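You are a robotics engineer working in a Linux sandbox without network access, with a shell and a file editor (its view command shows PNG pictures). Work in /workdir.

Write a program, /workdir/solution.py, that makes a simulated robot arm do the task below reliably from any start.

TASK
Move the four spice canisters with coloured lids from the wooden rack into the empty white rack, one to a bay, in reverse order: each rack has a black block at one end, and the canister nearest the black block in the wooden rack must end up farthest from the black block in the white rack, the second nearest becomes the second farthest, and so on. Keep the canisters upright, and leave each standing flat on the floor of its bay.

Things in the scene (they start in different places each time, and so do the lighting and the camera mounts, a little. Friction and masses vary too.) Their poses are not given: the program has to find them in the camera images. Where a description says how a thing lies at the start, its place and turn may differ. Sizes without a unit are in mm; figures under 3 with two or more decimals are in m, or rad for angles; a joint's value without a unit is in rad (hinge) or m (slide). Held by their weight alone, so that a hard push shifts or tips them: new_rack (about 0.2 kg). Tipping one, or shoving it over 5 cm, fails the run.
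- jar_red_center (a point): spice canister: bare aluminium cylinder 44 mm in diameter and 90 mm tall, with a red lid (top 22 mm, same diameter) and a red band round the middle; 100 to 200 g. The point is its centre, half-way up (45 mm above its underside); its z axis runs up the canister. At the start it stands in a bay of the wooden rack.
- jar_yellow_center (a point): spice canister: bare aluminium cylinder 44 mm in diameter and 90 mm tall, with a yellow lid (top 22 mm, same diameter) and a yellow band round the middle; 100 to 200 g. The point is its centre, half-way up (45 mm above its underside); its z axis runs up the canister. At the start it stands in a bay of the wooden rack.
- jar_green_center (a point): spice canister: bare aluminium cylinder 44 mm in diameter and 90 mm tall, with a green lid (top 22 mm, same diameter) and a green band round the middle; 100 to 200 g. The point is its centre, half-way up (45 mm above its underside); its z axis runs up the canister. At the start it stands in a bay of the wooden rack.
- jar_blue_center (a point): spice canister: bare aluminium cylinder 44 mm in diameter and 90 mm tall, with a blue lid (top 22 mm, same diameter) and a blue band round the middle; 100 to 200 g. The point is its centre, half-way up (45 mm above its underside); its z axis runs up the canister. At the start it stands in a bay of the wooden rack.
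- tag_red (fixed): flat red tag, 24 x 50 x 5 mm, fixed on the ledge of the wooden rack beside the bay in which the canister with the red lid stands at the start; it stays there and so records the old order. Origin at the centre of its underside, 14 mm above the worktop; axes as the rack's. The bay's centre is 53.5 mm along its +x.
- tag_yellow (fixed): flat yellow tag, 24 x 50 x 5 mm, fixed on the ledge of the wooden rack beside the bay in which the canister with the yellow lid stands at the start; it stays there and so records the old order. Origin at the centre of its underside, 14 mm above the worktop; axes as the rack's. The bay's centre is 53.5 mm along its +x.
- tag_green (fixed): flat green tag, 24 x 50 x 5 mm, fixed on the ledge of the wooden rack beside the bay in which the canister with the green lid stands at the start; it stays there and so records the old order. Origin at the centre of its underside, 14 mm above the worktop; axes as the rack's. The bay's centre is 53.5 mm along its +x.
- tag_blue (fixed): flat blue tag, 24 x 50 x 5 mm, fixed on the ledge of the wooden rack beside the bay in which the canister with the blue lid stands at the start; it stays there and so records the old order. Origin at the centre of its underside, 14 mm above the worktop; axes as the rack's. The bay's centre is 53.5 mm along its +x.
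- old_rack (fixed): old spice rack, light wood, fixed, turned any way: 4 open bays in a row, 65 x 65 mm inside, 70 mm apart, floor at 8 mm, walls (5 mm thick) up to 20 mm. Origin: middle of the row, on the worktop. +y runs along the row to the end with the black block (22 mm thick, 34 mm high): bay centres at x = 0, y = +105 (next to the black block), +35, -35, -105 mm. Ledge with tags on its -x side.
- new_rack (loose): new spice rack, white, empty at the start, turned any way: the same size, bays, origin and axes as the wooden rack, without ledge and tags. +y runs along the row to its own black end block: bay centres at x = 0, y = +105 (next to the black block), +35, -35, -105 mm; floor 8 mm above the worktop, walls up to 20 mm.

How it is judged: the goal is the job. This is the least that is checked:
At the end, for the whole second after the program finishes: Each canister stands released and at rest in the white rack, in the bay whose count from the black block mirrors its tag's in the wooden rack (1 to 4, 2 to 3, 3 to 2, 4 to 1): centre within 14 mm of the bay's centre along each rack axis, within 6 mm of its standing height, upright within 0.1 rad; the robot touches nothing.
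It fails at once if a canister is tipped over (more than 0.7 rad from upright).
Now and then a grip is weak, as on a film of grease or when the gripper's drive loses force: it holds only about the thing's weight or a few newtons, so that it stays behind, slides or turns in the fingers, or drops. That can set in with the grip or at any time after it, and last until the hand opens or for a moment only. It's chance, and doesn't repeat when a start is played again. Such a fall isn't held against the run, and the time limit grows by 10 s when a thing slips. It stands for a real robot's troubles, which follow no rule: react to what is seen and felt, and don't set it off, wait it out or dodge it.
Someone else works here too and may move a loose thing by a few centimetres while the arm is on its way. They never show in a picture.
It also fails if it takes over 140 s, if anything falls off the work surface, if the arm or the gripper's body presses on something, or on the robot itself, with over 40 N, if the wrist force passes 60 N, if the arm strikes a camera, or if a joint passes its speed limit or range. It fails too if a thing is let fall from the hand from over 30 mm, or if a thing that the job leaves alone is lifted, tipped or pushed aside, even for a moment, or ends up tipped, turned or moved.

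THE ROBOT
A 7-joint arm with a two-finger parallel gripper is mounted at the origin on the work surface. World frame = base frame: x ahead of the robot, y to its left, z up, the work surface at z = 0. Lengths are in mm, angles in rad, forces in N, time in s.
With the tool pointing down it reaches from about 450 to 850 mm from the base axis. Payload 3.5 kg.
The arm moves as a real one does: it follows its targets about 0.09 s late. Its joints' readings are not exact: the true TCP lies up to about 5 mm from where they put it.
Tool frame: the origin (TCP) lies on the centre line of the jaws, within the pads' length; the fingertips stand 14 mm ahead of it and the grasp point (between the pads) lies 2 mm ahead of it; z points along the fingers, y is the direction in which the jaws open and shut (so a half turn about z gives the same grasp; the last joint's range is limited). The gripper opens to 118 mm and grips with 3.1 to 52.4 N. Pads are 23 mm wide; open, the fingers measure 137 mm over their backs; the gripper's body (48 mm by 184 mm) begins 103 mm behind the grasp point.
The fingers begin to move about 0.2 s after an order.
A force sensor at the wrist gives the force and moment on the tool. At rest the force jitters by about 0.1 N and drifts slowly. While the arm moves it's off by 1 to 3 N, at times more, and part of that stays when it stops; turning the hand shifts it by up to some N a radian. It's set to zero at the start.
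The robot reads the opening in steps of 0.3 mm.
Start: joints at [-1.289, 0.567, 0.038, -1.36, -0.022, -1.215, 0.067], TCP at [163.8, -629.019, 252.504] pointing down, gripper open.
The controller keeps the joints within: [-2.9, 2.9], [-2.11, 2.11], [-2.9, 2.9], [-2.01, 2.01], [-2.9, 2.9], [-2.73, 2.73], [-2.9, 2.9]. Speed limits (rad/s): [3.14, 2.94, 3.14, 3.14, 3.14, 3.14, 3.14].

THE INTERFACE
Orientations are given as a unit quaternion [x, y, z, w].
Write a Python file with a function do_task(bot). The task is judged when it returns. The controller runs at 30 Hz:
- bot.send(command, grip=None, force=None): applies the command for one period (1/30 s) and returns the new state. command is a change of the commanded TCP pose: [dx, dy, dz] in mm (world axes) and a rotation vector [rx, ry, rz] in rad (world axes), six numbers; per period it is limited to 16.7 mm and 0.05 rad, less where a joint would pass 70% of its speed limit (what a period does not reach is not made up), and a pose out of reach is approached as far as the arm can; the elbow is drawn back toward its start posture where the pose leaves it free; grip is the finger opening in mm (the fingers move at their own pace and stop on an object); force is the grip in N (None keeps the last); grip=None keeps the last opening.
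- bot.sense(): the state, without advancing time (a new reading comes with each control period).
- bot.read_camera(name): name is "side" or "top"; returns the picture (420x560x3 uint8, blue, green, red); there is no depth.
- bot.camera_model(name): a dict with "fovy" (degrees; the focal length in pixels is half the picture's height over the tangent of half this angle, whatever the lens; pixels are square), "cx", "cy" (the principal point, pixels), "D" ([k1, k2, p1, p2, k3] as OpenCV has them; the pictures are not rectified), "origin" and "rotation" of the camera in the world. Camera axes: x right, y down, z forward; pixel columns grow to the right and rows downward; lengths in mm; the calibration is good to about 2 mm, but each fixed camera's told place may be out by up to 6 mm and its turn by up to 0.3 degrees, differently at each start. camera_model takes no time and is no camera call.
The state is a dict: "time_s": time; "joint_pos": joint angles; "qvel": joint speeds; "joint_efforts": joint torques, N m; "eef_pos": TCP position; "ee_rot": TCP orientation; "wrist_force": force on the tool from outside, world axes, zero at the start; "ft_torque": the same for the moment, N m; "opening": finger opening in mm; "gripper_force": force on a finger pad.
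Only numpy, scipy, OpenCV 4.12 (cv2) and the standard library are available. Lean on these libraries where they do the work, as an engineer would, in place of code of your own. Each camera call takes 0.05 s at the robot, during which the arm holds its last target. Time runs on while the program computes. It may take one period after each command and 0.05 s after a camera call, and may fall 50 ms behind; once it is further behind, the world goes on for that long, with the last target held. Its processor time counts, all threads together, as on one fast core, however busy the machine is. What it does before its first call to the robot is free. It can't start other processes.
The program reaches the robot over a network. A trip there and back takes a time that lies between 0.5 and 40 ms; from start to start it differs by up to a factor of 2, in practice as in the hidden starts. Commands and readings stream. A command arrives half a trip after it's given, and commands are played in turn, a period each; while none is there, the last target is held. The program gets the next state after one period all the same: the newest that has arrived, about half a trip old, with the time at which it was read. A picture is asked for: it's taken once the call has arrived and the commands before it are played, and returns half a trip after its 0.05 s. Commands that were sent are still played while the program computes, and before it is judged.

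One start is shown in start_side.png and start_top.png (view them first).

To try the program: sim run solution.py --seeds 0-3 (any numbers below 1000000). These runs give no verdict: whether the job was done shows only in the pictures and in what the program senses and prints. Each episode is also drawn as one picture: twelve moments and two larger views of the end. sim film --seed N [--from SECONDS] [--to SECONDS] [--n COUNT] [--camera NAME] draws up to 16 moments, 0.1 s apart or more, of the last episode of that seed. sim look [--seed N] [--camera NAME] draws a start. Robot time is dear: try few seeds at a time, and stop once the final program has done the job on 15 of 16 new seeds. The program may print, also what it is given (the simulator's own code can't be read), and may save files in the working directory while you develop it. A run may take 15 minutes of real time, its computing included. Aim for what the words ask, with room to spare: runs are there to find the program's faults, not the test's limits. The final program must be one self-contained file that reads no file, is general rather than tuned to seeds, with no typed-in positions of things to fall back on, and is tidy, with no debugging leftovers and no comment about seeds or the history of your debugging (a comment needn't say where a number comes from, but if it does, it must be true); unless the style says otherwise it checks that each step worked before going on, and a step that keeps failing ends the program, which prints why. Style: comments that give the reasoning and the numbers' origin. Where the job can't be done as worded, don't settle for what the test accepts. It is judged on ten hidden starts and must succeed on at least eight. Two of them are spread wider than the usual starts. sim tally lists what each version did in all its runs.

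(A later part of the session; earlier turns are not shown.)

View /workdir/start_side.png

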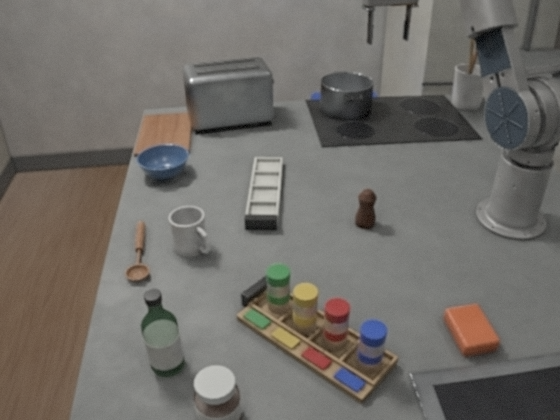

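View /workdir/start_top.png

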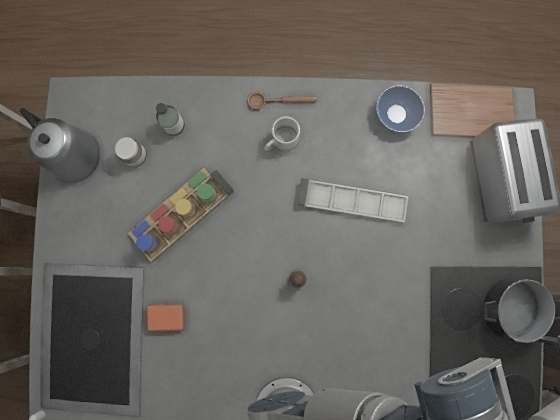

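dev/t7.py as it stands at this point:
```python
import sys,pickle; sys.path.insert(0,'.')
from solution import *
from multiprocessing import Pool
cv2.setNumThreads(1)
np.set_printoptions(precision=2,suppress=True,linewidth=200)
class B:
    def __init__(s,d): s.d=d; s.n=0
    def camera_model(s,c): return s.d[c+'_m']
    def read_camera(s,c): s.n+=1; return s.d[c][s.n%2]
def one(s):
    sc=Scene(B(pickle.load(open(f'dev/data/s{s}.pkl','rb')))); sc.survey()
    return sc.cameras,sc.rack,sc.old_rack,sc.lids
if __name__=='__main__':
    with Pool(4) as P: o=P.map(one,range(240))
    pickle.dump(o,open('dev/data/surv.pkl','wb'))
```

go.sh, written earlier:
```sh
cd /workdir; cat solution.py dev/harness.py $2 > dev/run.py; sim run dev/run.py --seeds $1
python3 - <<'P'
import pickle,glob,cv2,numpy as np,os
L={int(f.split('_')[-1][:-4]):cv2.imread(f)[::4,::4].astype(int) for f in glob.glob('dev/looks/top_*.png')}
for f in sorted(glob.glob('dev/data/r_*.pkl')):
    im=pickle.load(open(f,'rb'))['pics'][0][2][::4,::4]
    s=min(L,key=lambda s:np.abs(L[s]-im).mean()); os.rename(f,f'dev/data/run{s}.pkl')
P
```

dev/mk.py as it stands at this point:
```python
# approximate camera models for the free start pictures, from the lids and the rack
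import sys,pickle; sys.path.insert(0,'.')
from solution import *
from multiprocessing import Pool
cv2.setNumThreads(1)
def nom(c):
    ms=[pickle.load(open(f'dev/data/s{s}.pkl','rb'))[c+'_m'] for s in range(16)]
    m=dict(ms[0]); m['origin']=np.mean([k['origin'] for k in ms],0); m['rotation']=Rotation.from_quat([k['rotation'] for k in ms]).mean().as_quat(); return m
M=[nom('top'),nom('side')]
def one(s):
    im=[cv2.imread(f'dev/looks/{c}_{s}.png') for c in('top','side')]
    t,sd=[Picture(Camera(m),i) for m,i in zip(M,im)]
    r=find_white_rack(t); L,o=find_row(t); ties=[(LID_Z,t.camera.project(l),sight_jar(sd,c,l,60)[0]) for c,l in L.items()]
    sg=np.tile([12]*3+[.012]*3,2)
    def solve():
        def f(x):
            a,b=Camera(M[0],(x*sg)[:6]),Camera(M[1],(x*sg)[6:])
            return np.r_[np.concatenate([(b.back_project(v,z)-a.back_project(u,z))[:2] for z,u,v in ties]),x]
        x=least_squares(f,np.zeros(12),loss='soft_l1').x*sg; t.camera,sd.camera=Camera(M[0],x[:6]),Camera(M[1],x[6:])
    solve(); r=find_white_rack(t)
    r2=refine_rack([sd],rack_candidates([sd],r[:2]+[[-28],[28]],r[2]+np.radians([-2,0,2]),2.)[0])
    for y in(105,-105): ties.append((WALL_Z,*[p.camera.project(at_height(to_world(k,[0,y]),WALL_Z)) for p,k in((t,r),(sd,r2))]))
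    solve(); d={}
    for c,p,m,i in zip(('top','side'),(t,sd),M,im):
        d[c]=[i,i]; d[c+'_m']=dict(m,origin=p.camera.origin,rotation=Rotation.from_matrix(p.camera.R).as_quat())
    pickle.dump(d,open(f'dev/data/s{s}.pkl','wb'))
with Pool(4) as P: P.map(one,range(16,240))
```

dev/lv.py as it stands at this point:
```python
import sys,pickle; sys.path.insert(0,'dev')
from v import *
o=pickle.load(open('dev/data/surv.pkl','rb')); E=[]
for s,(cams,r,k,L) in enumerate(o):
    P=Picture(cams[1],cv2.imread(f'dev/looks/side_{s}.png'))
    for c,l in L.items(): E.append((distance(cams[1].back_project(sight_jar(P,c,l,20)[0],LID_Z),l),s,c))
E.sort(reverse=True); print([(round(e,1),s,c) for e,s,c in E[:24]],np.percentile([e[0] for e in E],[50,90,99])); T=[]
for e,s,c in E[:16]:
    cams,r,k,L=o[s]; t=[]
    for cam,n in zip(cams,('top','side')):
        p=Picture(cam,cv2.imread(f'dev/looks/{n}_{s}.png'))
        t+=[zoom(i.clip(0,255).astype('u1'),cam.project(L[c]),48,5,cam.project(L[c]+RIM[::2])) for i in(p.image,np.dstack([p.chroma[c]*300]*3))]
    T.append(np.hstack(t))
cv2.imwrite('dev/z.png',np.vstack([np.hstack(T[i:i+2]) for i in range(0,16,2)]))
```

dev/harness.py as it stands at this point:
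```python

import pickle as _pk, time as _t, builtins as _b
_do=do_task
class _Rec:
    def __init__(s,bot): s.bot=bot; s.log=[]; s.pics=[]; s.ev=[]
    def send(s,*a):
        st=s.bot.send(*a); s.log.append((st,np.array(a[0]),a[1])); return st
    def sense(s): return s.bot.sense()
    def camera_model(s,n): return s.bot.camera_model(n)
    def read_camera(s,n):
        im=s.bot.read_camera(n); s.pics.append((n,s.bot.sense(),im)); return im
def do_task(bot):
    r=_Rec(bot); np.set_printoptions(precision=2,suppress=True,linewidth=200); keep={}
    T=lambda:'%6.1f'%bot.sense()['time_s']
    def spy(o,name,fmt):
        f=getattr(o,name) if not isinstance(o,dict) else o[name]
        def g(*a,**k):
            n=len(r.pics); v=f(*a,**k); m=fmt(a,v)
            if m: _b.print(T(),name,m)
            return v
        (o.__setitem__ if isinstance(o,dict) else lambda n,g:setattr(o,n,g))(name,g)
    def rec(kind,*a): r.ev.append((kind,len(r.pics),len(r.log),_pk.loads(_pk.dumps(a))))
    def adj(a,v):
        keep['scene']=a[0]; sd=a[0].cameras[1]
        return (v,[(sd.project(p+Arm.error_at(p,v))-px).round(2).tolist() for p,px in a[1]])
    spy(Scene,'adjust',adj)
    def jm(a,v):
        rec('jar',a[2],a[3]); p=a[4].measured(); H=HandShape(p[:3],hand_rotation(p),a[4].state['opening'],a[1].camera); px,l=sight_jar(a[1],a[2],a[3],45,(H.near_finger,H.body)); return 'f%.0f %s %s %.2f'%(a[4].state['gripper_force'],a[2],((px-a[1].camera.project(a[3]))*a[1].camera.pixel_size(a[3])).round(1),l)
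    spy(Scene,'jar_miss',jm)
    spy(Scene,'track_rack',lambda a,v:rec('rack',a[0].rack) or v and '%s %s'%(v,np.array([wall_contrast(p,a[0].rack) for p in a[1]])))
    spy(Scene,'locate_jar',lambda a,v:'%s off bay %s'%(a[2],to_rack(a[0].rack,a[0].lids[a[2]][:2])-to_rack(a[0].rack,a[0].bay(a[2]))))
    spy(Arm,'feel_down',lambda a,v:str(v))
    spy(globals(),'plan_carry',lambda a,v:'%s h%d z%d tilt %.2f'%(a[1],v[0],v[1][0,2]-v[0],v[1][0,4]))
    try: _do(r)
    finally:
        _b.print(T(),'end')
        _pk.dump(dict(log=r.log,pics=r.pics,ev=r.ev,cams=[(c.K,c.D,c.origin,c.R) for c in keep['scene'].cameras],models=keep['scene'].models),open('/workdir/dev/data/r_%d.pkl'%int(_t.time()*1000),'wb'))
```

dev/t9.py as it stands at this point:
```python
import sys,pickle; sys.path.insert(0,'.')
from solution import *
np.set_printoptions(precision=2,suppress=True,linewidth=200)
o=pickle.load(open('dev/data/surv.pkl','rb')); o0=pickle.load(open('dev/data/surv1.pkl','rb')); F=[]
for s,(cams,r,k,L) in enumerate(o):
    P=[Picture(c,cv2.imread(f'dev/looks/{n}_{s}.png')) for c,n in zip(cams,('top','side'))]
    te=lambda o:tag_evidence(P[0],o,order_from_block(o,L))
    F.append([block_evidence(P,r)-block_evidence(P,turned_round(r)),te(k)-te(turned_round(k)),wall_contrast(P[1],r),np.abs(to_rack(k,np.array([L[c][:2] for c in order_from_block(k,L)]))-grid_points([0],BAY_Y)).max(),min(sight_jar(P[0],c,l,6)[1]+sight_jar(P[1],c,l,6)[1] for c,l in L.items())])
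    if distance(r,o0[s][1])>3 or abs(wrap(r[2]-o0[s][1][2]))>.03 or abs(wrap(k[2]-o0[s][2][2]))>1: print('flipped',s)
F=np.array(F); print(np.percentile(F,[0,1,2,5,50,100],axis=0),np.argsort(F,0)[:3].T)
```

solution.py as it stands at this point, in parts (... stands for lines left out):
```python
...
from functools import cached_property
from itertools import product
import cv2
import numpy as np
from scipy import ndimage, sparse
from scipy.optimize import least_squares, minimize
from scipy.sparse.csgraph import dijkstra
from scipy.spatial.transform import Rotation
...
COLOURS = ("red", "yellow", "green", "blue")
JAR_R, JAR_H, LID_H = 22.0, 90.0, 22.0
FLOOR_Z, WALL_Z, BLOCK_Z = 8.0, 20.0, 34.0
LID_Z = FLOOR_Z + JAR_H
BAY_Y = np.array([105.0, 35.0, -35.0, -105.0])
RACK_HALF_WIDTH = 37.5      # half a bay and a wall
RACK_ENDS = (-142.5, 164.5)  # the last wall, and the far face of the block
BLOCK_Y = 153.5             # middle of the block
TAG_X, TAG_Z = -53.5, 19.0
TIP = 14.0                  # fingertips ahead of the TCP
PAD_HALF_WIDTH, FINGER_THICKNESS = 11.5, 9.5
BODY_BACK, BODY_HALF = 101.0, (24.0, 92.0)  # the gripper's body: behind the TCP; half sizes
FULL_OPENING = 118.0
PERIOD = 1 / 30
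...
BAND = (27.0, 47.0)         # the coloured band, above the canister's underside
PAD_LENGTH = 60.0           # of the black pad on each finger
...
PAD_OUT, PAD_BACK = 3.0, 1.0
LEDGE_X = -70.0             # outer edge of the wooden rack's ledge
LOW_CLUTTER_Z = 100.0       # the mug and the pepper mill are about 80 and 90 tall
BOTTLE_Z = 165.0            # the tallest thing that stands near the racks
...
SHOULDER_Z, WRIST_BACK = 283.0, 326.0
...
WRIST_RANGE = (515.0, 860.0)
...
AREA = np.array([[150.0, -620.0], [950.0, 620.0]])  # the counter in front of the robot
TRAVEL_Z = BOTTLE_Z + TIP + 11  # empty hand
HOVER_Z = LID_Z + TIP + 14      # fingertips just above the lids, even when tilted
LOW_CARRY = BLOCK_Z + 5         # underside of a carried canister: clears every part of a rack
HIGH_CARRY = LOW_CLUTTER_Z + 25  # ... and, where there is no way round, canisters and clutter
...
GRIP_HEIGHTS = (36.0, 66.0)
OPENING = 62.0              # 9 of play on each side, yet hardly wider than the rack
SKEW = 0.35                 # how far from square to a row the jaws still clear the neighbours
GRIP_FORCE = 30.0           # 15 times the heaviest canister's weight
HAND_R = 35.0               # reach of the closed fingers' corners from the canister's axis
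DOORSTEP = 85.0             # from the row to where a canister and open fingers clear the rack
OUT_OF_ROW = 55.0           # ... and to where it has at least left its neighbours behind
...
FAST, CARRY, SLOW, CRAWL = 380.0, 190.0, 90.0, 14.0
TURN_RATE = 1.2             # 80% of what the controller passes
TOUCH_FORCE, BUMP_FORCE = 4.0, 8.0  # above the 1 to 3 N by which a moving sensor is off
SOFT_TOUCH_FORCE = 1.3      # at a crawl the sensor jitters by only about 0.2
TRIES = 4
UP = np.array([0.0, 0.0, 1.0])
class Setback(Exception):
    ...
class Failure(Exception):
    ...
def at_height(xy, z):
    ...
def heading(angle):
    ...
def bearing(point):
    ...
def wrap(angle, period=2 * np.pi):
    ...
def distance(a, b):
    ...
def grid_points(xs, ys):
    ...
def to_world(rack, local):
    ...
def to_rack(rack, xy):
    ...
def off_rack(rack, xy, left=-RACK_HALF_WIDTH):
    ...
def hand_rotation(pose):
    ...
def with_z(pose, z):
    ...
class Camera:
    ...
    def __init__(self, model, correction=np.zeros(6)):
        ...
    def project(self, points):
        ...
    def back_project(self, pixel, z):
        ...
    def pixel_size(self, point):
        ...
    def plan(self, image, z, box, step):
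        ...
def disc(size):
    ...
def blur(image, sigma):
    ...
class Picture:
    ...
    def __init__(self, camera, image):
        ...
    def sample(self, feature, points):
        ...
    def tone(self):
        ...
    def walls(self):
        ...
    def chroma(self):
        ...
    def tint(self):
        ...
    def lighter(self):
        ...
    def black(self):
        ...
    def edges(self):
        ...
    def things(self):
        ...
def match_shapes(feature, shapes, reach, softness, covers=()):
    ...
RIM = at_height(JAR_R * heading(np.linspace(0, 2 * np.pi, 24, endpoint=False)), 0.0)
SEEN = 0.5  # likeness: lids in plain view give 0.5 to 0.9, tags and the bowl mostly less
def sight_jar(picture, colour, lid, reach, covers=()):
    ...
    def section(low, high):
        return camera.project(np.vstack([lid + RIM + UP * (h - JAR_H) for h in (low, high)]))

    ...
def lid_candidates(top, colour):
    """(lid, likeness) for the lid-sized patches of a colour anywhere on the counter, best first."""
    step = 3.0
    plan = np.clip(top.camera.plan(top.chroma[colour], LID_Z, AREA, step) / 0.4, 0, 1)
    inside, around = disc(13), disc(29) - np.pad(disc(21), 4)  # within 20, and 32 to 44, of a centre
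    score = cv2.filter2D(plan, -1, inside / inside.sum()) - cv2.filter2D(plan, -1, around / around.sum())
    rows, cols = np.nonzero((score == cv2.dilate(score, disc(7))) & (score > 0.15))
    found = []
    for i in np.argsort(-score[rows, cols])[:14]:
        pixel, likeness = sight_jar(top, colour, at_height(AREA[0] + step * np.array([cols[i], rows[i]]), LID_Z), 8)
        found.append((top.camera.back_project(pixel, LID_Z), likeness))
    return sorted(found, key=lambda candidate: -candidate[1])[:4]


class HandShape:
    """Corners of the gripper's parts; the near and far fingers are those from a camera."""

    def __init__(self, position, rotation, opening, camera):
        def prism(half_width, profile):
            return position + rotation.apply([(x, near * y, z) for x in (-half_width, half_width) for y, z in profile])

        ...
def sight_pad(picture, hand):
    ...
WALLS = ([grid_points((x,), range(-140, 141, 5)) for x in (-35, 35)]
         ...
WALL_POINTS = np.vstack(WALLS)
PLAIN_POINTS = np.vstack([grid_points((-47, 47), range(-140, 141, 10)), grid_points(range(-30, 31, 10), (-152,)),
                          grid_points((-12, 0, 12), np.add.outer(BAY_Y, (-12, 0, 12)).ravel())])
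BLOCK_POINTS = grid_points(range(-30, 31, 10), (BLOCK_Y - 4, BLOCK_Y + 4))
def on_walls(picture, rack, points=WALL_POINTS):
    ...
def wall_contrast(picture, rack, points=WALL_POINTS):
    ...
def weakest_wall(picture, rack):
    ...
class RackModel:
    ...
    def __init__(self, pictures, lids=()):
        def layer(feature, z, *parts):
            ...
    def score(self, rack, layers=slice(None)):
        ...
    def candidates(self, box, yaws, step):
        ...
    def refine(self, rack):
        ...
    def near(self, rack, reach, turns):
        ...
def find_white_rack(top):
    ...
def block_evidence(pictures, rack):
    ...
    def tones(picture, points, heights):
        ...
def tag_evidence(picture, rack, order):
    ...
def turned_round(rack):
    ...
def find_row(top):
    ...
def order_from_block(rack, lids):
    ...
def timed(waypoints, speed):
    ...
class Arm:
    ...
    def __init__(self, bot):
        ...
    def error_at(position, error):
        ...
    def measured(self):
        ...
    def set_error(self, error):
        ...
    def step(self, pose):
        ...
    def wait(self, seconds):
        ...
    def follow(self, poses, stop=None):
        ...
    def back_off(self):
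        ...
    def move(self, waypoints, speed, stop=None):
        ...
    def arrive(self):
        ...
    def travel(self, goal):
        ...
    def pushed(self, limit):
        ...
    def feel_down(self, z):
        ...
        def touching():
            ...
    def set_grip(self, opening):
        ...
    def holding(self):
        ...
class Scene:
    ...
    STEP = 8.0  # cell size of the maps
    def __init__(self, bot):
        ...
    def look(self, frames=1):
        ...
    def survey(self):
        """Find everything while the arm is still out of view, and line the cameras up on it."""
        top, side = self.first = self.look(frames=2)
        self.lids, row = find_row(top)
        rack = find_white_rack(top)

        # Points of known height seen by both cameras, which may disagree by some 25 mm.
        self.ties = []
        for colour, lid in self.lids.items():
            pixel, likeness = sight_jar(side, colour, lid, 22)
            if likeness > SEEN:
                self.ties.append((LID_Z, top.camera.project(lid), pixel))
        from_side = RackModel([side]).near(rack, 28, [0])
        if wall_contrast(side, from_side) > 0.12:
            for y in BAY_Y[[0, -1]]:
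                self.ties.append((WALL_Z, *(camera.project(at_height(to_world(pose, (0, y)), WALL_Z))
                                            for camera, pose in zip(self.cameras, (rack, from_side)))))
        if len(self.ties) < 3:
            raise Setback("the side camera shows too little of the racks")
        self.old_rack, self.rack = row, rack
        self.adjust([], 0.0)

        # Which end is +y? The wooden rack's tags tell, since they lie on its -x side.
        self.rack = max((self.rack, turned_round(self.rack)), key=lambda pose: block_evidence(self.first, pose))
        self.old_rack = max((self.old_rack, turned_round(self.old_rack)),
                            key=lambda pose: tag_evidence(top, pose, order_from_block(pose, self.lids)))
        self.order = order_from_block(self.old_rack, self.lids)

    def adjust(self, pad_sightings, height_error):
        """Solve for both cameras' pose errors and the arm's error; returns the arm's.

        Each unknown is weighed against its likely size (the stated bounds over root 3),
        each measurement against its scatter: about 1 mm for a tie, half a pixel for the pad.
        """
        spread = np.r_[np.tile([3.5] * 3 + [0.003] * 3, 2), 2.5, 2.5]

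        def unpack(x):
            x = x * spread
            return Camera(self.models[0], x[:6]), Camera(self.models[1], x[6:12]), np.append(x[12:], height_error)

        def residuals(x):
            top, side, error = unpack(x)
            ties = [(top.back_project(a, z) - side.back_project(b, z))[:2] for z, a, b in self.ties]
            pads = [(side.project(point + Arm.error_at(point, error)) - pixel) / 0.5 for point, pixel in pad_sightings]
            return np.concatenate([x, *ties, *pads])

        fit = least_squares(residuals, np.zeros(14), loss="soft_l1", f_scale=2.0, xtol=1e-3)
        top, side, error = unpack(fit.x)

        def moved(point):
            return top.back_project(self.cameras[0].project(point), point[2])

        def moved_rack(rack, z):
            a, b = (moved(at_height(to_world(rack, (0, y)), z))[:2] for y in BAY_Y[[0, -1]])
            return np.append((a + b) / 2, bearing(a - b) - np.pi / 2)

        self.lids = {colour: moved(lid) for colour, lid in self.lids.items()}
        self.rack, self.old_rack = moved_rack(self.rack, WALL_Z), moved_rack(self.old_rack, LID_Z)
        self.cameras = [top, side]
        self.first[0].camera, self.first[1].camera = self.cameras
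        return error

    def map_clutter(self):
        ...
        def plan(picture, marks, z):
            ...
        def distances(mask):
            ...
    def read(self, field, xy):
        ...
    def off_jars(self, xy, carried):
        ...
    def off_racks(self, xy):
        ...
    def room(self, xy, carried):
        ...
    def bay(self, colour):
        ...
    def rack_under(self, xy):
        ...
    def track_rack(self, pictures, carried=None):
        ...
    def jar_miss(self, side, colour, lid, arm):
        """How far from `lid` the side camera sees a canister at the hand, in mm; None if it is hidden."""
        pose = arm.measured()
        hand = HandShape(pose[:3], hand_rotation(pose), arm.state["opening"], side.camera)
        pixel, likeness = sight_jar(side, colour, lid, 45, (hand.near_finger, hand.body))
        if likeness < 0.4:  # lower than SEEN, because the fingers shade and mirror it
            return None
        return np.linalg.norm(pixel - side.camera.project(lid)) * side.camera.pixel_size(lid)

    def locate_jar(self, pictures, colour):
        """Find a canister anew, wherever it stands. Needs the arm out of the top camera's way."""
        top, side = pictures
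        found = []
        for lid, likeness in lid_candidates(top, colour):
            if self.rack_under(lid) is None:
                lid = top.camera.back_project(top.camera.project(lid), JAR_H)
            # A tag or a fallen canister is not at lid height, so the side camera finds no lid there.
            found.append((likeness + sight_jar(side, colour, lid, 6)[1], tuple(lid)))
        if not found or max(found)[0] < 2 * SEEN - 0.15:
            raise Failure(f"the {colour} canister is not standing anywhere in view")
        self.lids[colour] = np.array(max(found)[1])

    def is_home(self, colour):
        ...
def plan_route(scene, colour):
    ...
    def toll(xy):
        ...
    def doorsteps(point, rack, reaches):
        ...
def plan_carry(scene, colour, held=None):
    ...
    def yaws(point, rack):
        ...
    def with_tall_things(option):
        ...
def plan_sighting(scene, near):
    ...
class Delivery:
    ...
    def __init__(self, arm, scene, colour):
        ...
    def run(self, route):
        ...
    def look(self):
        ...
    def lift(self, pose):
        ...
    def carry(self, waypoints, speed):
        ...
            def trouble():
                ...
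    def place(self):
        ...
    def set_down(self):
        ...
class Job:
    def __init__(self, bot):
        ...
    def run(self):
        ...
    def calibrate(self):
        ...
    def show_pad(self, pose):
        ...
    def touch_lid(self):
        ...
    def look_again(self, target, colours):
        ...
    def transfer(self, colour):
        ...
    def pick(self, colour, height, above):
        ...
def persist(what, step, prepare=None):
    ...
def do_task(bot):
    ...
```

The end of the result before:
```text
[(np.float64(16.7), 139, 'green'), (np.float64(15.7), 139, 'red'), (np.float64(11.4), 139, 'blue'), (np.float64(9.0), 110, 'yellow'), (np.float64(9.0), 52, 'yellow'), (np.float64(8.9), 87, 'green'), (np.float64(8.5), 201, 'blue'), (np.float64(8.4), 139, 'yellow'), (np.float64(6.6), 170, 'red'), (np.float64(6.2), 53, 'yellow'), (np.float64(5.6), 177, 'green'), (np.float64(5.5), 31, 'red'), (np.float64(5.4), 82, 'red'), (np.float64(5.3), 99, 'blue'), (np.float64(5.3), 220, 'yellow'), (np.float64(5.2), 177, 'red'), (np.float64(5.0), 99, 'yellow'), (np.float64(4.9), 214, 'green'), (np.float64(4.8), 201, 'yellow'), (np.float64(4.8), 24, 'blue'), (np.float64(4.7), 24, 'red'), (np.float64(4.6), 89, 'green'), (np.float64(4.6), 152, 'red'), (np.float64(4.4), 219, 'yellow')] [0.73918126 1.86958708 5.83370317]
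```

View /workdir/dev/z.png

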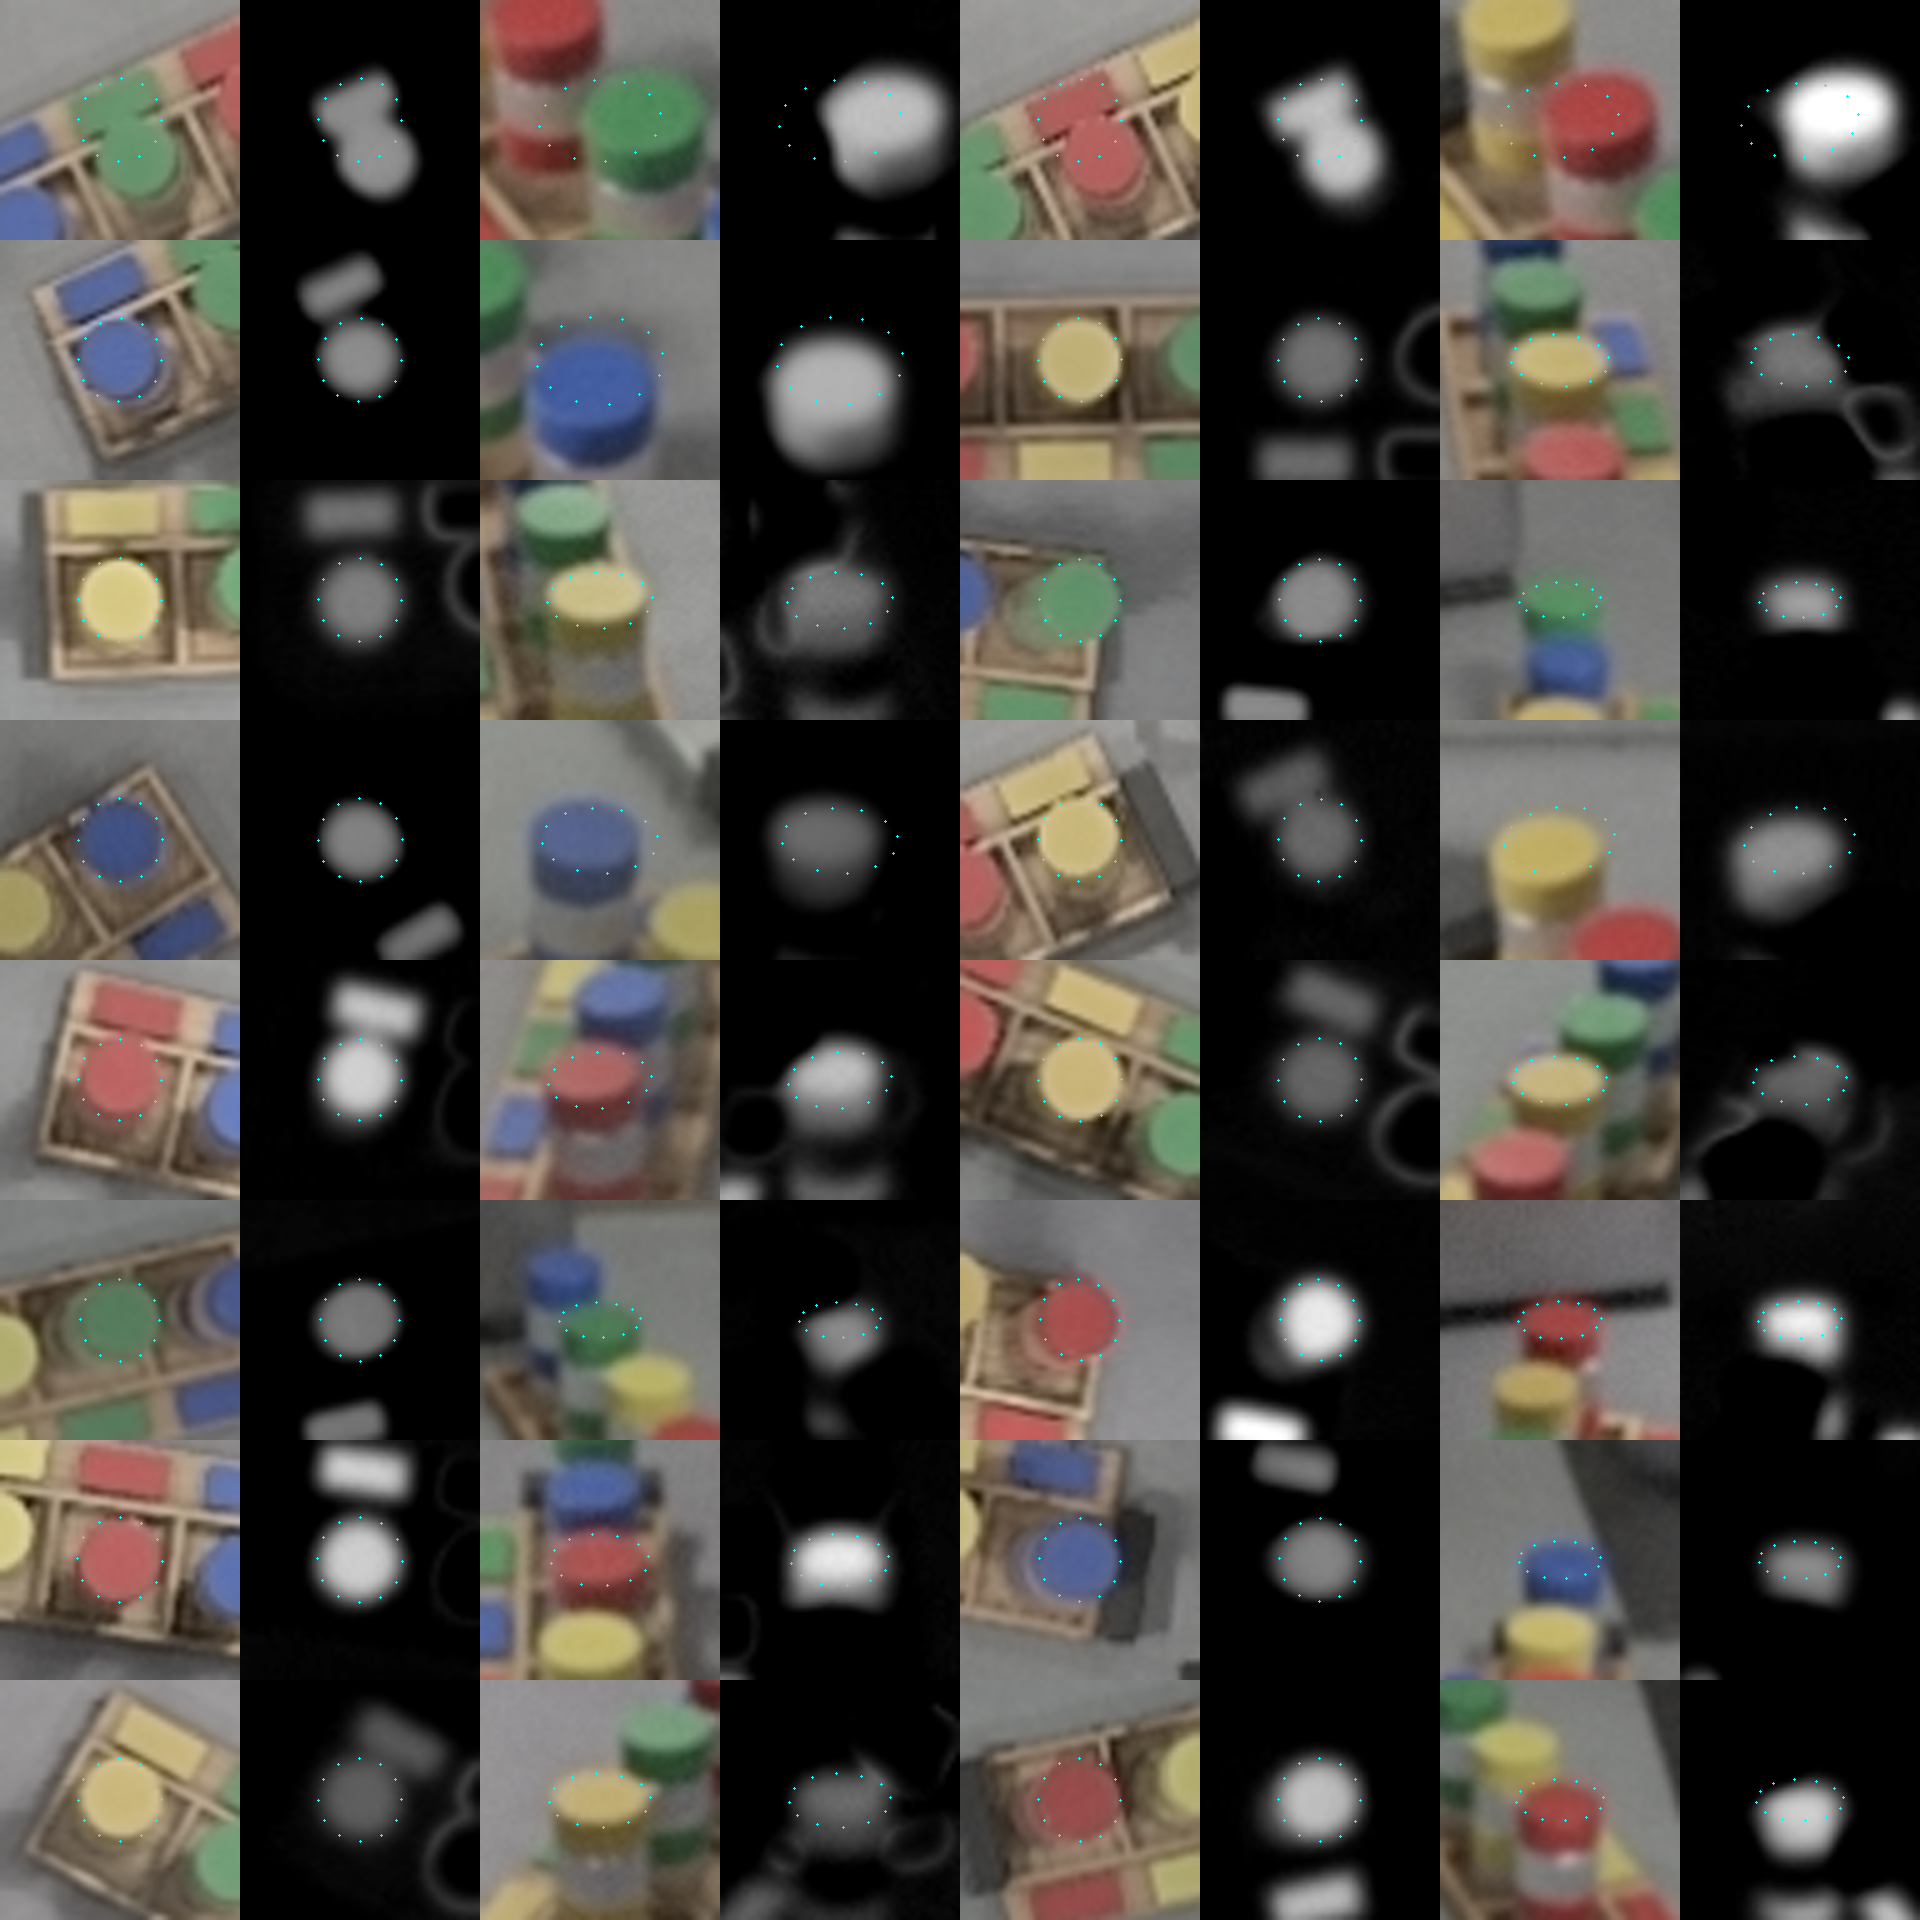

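```bash
cd /workdir; python3 - <<'E'
s=open('solution.py').read()
def rep(a,b):
    global s
    assert s.count(a)==1,a
    s=s.replace(a,b)
def between(a,b,new):
    global s
    i=s.index(a); j=s.index(b,i); s=s[:i]+new+s[j:]
between("    for i in np.argsort(-score","class HandShape",'''    for i in np.argsort(-score[rows, cols])[:14]:
        # A lid may merge with its tag into one patch, and then lies well off the patch's middle.
        pixel, likeness = sight_jar(top, colour, at_height(AREA[0] + step * np.array([cols[i], rows[i]]), LID_Z), JAR_R)
        found.append((top.camera.back_project(pixel, LID_Z), likeness))
    return sorted(found, key=lambda candidate: -candidate[1])[:4]


def jar_solid(lid, low=0.0, high=JAR_H):
    """Points on the two rims of a canister's part between these heights."""
    return np.vstack([lid + RIM + UP * (h - JAR_H) for h in (low, high)])


''')
rep("camera.project(np.vstack([lid + RIM + UP * (h - JAR_H) for h in (low, high)]))","camera.project(jar_solid(lid, low, high))")
between("        self.lids, row = find_row","    def adjust",'''        self.lids, self.old_rack = find_row(top)
        self.rack = find_white_rack(top)

        # Ties are points of known height seen by both cameras, which may disagree by some 25 mm.
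        self.ties = []
        for colour, lid in self.lids.items():
            pixel, likeness = sight_jar(side, colour, lid, 22, self.jars_before(side, colour, lid))
            if likeness > SEEN:
                self.ties.append((LID_Z, top.camera.project(lid), pixel))
        if len(self.ties) < 2:
            raise Setback("the side camera shows too few of the lids")
        self.adjust([], 0.0)

        # Which end is +y? The wooden rack's tags tell, since they lie on its -x side.
        self.rack = max((self.rack, turned_round(self.rack)), key=lambda pose: block_evidence(self.first, pose))
        self.old_rack = max((self.old_rack, turned_round(self.old_rack)),
                            key=lambda pose: tag_evidence(top, pose, order_from_block(pose, self.lids)))
        self.order = order_from_block(self.old_rack, self.lids)

        # From the side a strip of floor can pass for a wall, so the rack is sought only now, and close by.
        from_side = RackModel([side]).near(self.rack, 9, [0])
        if wall_contrast(side, from_side) > 0.12:
            for y in BAY_Y[[0, -1]]:
                self.ties.append((WALL_Z, *(camera.project(at_height(to_world(pose, (0, y)), WALL_Z))
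                                            for camera, pose in zip(self.cameras, (self.rack, from_side)))))
        self.adjust([], 0.0)

    def jars_before(self, picture, colour, lid):
        """The other canisters that stand nearer to the camera than `lid`, and so may hide it."""
        eye = picture.camera.origin
        return [jar_solid(other) for name, other in self.lids.items()
                if name != colour and distance(other, eye) < distance(lid, eye)]

''')
rep("        pixel, likeness = sight_jar(side, colour, lid, 45, (hand.near_finger, hand.body))","        covers = [hand.near_finger, hand.body, *self.jars_before(side, colour, lid)]\n        pixel, likeness = sight_jar(side, colour, lid, 45, covers)")
rep("found.append((likeness + sight_jar(side, colour, lid, 6)[1], tuple(lid)))","likeness += sight_jar(side, colour, lid, 6, self.jars_before(side, colour, lid))[1]\n            found.append((likeness, tuple(lid)))")
open('solution.py','w').write(s)
t=open('dev/mk.py').read()
t=t.replace("r2=refine_rack([sd],rack_candidates([sd],r[:2]+[[-28],[28]],r[2]+np.radians([-2,0,2]),2.)[0])","r=max((r,turned_round(r)),key=lambda k:block_evidence([t,sd],k)); r2=RackModel([sd]).near(r,21,[-2,0,2])")
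t=t.replace("sight_jar(sd,c,l,60)[0]","sight_jar(sd,c,l,60,[jar_solid(k) for k in L.values() if distance(k,sd.camera.origin)<distance(l,sd.camera.origin)])[0]")
open('dev/mk.py','w').write(t)
t=open('dev/lv.py').read().replace("sight_jar(P,c,l,20)","sight_jar(P,c,l,20,[jar_solid(k) for k in L.values() if distance(k,P.camera.origin)<distance(l,P.camera.origin)])"); open('dev/lv.py','w').write(t)
h=open('dev/harness.py').read().replace("(H.near_finger,H.body))","[H.near_finger,H.body,*a[0].jars_before(a[1],a[2],a[3])])").replace("return (v,[(sd","return a[1] and (v,[(sd"); open('dev/harness.py','w').write(h)
E
python3 dev/mk.py; python3 dev/t7.py; sed -i 's/if distance(r,o0\[s\]\[1\])>3 or abs(wrap(r\[2\]-o0\[s\]\[1\]\[2\]))>.03/if distance(r,o0[s][1])>25 or abs(wrap(r[2]-o0[s][1][2]))>.1/' dev/t9.py; python3 dev/t9.py; python3 dev/lv.py; python3 dev/fitpad.py 0 1 2 4 | grep '^(3, -1'
```

```text
flipped 60
[[0.36 0.25 0.02 0.97 1.1 ]
 [0.55 0.29 0.19 1.05 1.12]
 [0.63 0.3  0.2  1.34 1.16]
 [0.76 0.32 0.22 1.77 1.24]
 [1.63 0.41 0.39 3.54 1.42]
 [2.8  0.54 0.61 6.13 1.67]] [[161 154  39]
 [ 25  98  85]
 [136 138  10]
 [138 160 162]
 [ 73  53 230]]
[(np.float64(6.8), 110, 'yellow'), (np.float64(5.8), 31, 'red'), (np.float64(5.1), 87, 'green'), (np.float64(4.7), 63, 'yellow'), (np.float64(4.6), 53, 'yellow'), (np.float64(4.2), 24, 'red'), (np.float64(4.2), 177, 'red'), (np.float64(4.2), 152, 'red'), (np.float64(4.2), 53, 'red'), (np.float64(4.1), 219, 'yellow'), (np.float64(4.1), 82, 'red'), (np.float64(3.9), 220, 'yellow'), (np.float64(3.9), 35, 'red'), (np.float64(3.7), 94, 'green'), (np.float64(3.7), 1, 'yellow'), (np.float64(3.7), 177, 'green'), (np.float64(3.7), 110, 'green'), (np.float64(3.6), 89, 'red'), (np.float64(3.5), 31, 'yellow'), (np.float64(3.5), 3, 'yellow'), (np.float64(3.4), 196, 'yellow'), (np.float64(3.2), 89, 'green'), (np.float64(3.1), 209, 'yellow'), (np.float64(3.1), 63, 'red')] [0.72503455 1.70726146 4.08476371]
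(3, -1, 60, 4, 0.3) mean [-0.7  0.3] rms 1.29 max [ 3.8  2.7] 0.88
```

```bash
cd /workdir; python3 - <<'E'
import sys,pickle; sys.path.insert(0,'.')
from solution import *
o=pickle.load(open('dev/data/surv.pkl','rb'));T=[]
for s in (136,60,161):
    t=[]
    for i,n in enumerate(('top','side')):
        im=cv2.imread(f'dev/looks/{n}_{s}.png'); c,r=o[s][0][i],o[s][1]
        for q in c.project(at_height(to_world(r,np.vstack([WALL_POINTS[::3],[0,190]])),20)): cv2.circle(im,tuple(np.int32(q.round())),0,(255,0,255))
        t.append(cv2.resize(im[90:420,90:480],None,fx=1.6,fy=1.6))
    T.append(np.vstack(t))
cv2.imwrite('dev/z.png',np.hstack(T))
E
```

View /workdir/dev/z.png

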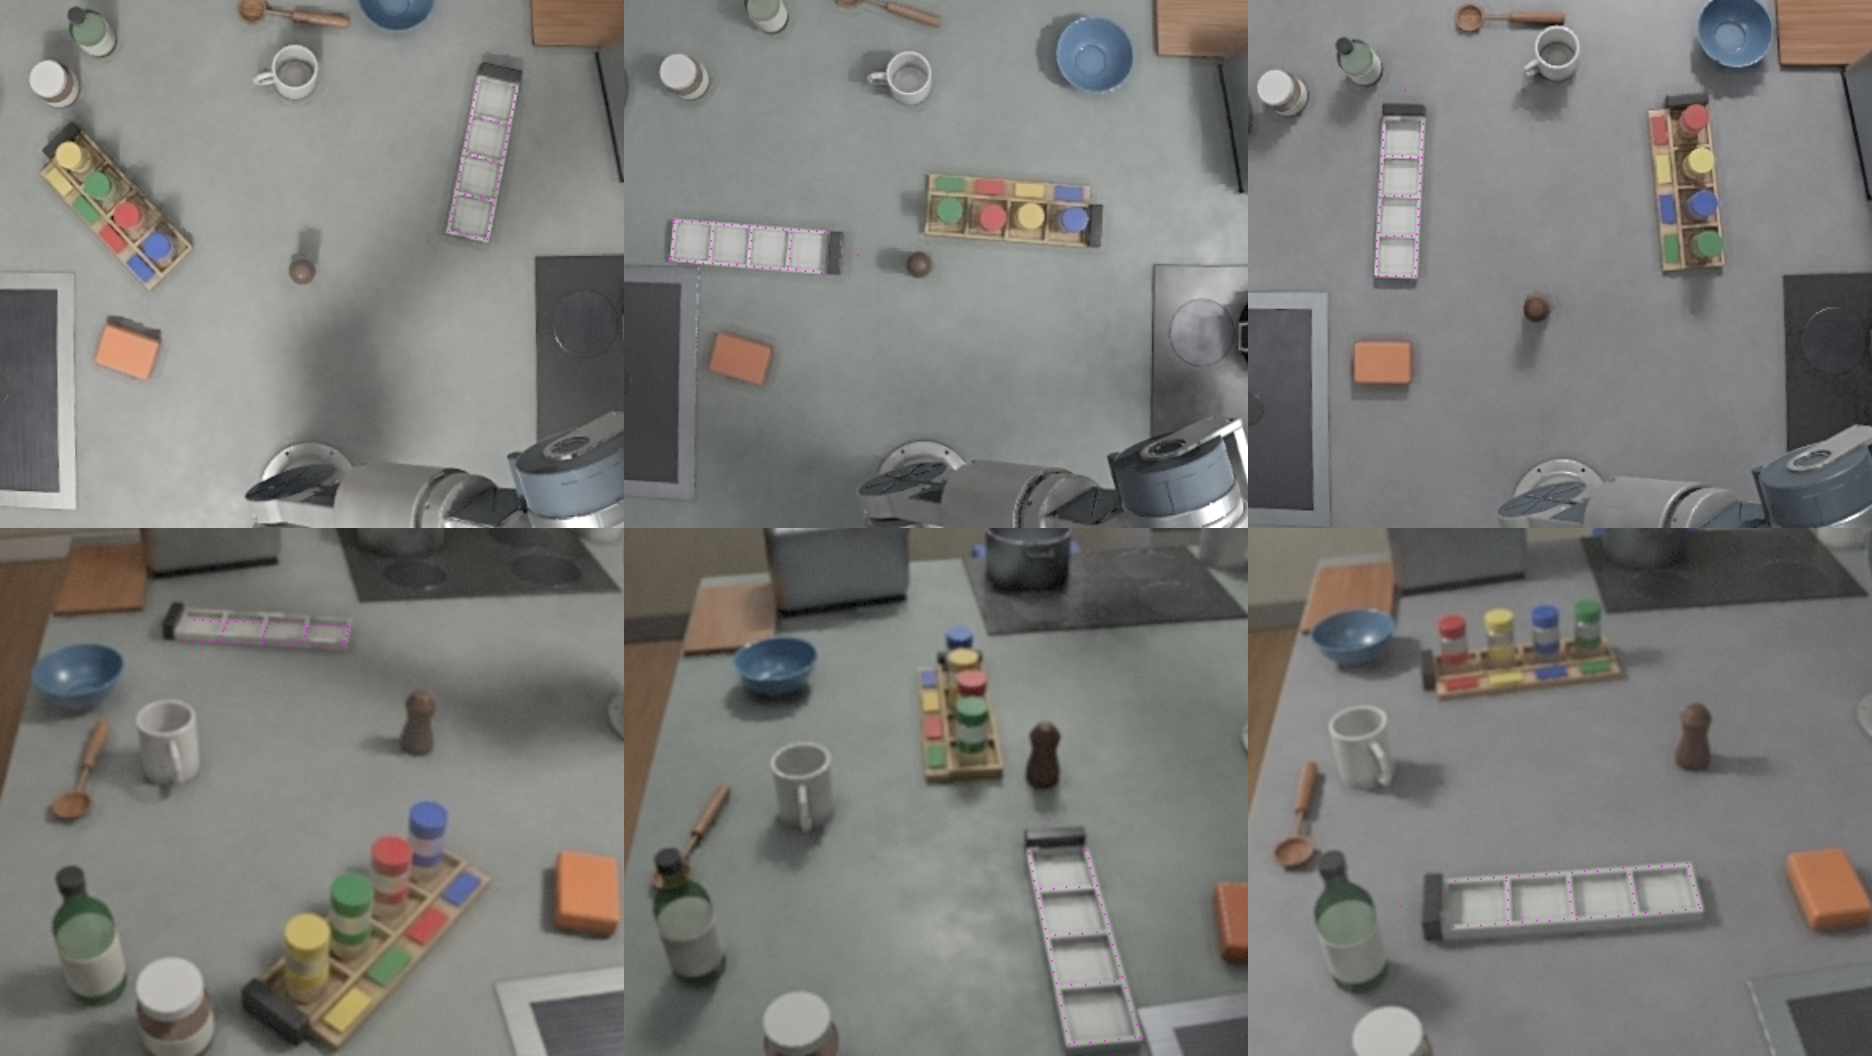

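```bash
cd /workdir; sed -i 's/near(self.rack, 9, \[0\])/near(self.rack, 15, [0])/' solution.py; bash dev/go.sh 7,11,3,14 2>&1 | tee dev/out.txt
```

```text
seed 7: ran (68.91 s, 2.49 s of it while the program computed)
  peaks (forces smoothed over 0.04 s; joint_speed as a share of its limit): {'wrist_N': 19.35, 'joint_speed': 0.34}
  printed:
    Order from the block in the wooden rack: yellow, blue, red, green
       7.8 adjust (array([ 1.31, -0.18,  0.  ]), [[0.01, -0.32], [-0.05, 0.53]])
       9.8 feel_down 113.49694989125152
      10.2 adjust (array([ 1.26, -0.65, -1.5 ]), [[-0.02, -0.3], [-0.01, 0.7]])
      10.2 plan_carry green h36 z39 tilt 0.09
      12.1 jar_miss f0 green [-0.1 -0.3] 0.81
      15.4 jar_miss f30 green [-1.4 -3.8] 0.69
      17.5 jar_miss f30 green [-1.5 -3.3] 0.79
      19.0 jar_miss f30 green [-0.4 -2.1] 0.81
      21.4 feel_down 44.38525201314464
      22.9 plan_carry red h36 z39 tilt 0.00
      25.0 jar_miss f0 red [-0.1 -0.8] 0.80
      28.3 jar_miss f30 red [-0.3 -4.2] 0.71
      30.6 jar_miss f30 red [ 0.2 -1.5] 0.83
      32.1 jar_miss f30 red [-0.2 -2.6] 0.84
      34.4 feel_down 43.93941908534647
      36.0 plan_carry blue h36 z39 tilt 0.00
      38.1 jar_miss f0 blue [-1.4 -0.8] 0.81
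      41.5 jar_miss f30 blue [-1.8 -3.7] 0.72
      44.2 jar_miss f30 blue [-0.1 -1.9] 0.85
      45.8 jar_miss f30 blue [-0.  -2.4] 0.84
      48.1 feel_down 43.50820681342928
      49.6 plan_carry yellow h36 z125 tilt 0.00
      51.9 jar_miss f0 yellow [-0.6 -0.8] 0.86
      56.2 jar_miss f30 yellow [-1.  -1.7] 0.81
      59.3 jar_miss f30 yellow [-0.2 -2.7] 0.84
      62.6 feel_down 43.54061333914296
      67.5 locate_jar red off bay [-3.33  1.86]
      67.5 locate_jar yellow off bay [-2.93  0.97]
      67.5 locate_jar green off bay [-3.17 -0.  ]
      67.5 locate_jar blue off bay [-3.19  0.39]
    All four canisters stand in their bays.
      67.5 end
seed 11: ran (78.25 s, 2.71 s of it while the program computed)
  peaks (forces smoothed over 0.04 s; joint_speed as a share of its limit): {'wrist_N': 30.31, 'joint_speed': 0.31}
  printed:
    Order from the block in the wooden rack: blue, red, green, yellow
       7.0 adjust (array([-0.94, -1.6 ,  0.  ]), [[-0.11, -0.65], [0.16, 0.21]])
       9.1 feel_down 113.65541943745411
       9.5 adjust (array([-0.99, -1.77, -1.66]), [[-0.06, -0.49], [0.13, 0.25]])
       9.5 plan_carry yellow h36 z39 tilt 0.09
      11.8 jar_miss f0 yellow [-1.  -0.3] 0.79
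      15.2 jar_miss f30 yellow [-1.6 -3. ] 0.48
      20.2 jar_miss f30 yellow [-2.5  0.1] 0.85
      21.7 jar_miss f30 yellow [-2.6 -0.5] 0.81
      24.0 feel_down 43.744225321507265
      25.6 plan_carry green h36 z39 tilt 0.09
      28.9 jar_miss f0 green [1.7 1.1] 0.67
      32.3 jar_miss f30 green [-1.4 -1.8] 0.47
      34.9 jar_miss f30 green [-1.3 -0.5] 0.70
      37.3 jar_miss f30 green [-4.  -0.8] 0.78
      38.8 jar_miss f30 green [-2.1 -2.3] 0.83
      41.2 feel_down 43.31062483278849
      42.8 plan_carry red h36 z39 tilt 0.27
      46.1 jar_miss f0 red [-1.7  0.2] 0.80
      49.5 jar_miss f30 red [-0.2 -4.2] 0.49
      53.3 jar_miss f30 red [-3.2 -0.2] 0.84
      54.8 jar_miss f30 red [-2.9 -2. ] 0.86
      57.2 feel_down 43.86618079880155
      58.8 plan_carry blue h36 z39 tilt 0.54
      61.3 jar_miss f0 blue [-0.4  0.5] 0.72
      64.7 jar_miss f30 blue [0.8 0.2] 0.83
      68.2 jar_miss f30 blue [ 1.3 -0.1] 0.87
      69.8 jar_miss f30 blue [ 1.7 -1.2] 0.87
      72.2 feel_down 42.363434321506666
      76.8 locate_jar red off bay [3.88 3.75]
      76.8 locate_jar yellow off bay [4.6  4.51]
      76.8 locate_jar green off bay [5.15 6.16]
      76.9 locate_jar blue off bay [ 3.12 -2.3 ]
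    All four canisters stand in their bays.
      76.9 end
seed 3: ran (65.11 s, 2.65 s of it while the program computed)
  peaks (forces smoothed over 0.04 s; joint_speed as a share of its limit): {'wrist_N': 23.4, 'joint_speed': 0.41}; upsets: ['new_rack was moved 25 mm at 3.4 s']
  printed:
    Order from the block in the wooden rack: red, blue, yellow, green
       6.3 adjust (array([0.02, 0.12, 0.  ]), [[0.13, -0.21], [-0.17, 0.16]])
       8.8 feel_down 113.63299891293947
       9.3 adjust (array([ 0.02, -0.59, -1.63]), [[0.1, -0.16], [-0.14, 0.25]])
       9.3 plan_carry red h36 z39 tilt 0.27
      12.1 jar_miss f0 red [0.2 0.2] 0.77
    The white rack has moved by 25 mm.
      15.4 track_rack True [0.59 0.33]
      15.4 jar_miss f30 red [-1.1  0.5] 0.80
      15.4 plan_carry red h35 z39 tilt 0.27
      17.4 jar_miss f30 red [-2.3  1. ] 0.77
      18.9 jar_miss f30 red [-2.5  0.8] 0.75
      21.1 feel_down 44.168480742809166
      22.7 plan_carry blue h36 z39 tilt 0.09
      24.7 jar_miss f0 blue [ 1.1 -0.2] 0.70
      28.0 jar_miss f30 blue [-1.5  0.8] 0.74
      30.0 jar_miss f30 blue [-3.5  1. ] 0.67
      31.5 jar_miss f30 blue [-3.9  2.3] 0.68
      33.8 feel_down 44.10050363269505
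      35.4 plan_carry yellow h36 z39 tilt 0.00
      37.3 jar_miss f0 yellow [-1.8 -0.5] 0.74
      40.7 jar_miss f30 yellow [-0.8  0.5] 0.69
      42.7 jar_miss f30 yellow [-3.6  2.3] 0.57
      44.2 jar_miss f30 yellow [-3.   1.9] 0.67
      46.5 feel_down 43.79835610310117
      48.1 plan_carry green h36 z39 tilt 0.00
      50.1 jar_miss f0 green [0.8 0.5] 0.74
      53.5 jar_miss f30 green [-0.4  1. ] 0.76
      55.6 jar_miss f30 green [-1.9  1.6] 0.74
      57.2 jar_miss f30 green [-2.2  1.1] 0.74
      59.5 feel_down 43.2972181568599
      63.7 locate_jar red off bay [-1.54  0.96]
      63.7 locate_jar yellow off bay [-1.65  2.52]
      63.7 locate_jar green off bay [-0.66  1.53]
      63.7 locate_jar blue off bay [-1.32  1.01]
    All four canisters stand in their bays.
      63.7 end
seed 14: ran (71.34 s, 2.76 s of it while the program computed)
  peaks (forces smoothed over 0.04 s; joint_speed as a share of its limit): {'wrist_N': 24.99, 'joint_speed': 0.49}
  printed:
    Order from the block in the wooden rack: red, green, yellow, blue
       7.8 adjust (array([ 0.11, -0.81,  0.  ]), [[0.3, -0.24], [-0.46, -0.0]])
      10.0 feel_down 113.78806722644116
      10.5 adjust (array([ 0.09, -1.15, -1.79]), [[0.21, -0.23], [-0.34, 0.16]])
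      10.5 plan_carry blue h36 z39 tilt 0.00
      12.0 jar_miss f0 blue [1.3 0. ] 0.56
      15.3 jar_miss f24 blue [0.8 0.1] 0.49
      18.0 jar_miss f24 blue [-1.8 -2.6] 0.69
      19.5 jar_miss f24 blue [-1.4 -0.7] 0.84
      21.9 feel_down 42.19793902845054
      23.5 plan_carry yellow h36 z39 tilt 0.00
      26.0 jar_miss f0 yellow [1.  0.2] 0.64
      29.3 jar_miss f30 yellow [0.4 1. ] 0.57
      31.8 jar_miss f30 yellow [-2.4 -0.7] 0.63
      33.4 jar_miss f30 yellow [-1.3  0.9] 0.64
      35.7 feel_down 43.86630423056626
      37.3 plan_carry green h36 z39 tilt 0.00
      39.7 jar_miss f0 green [-0.7  0. ] 0.61
      43.1 jar_miss f30 green [-0.2  0.1] 0.62
      45.5 jar_miss f30 green [-1.5 -2.3] 0.74
      46.6 jar_miss f30 green [-3.2  1.3] 0.81
      48.1 jar_miss f30 green [-3.5  0.6] 0.85
      50.5 feel_down 44.225624580188864
      52.0 plan_carry red h36 z39 tilt 0.00
      54.6 jar_miss f0 red [0.2 0.8] 0.72
      58.0 jar_miss f30 red [-0.5  0.5] 0.67
      61.3 jar_miss f30 red [-4.1 -1.5] 0.84
      62.9 jar_miss f30 red [-3.3  0.9] 0.84
      65.2 feel_down 44.69058270200378
      69.9 locate_jar red off bay [-1.34 -4.04]
      69.9 locate_jar yellow off bay [-1.47 -3.69]
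      69.9 locate_jar green off bay [-1.   -3.81]
      70.0 locate_jar blue off bay [-3.08 -2.51]
    All four canisters stand in their bays.
      70.0 end
seed 3 drawn, picture: /workdir/pics/film_25_3.png
seed 7 drawn, picture: /workdir/pics/film_25_7.png
seed 11 drawn, picture: /workdir/pics/film_25_11.png
seed 14 drawn, picture: /workdir/pics/film_25_14.png
4 run
```

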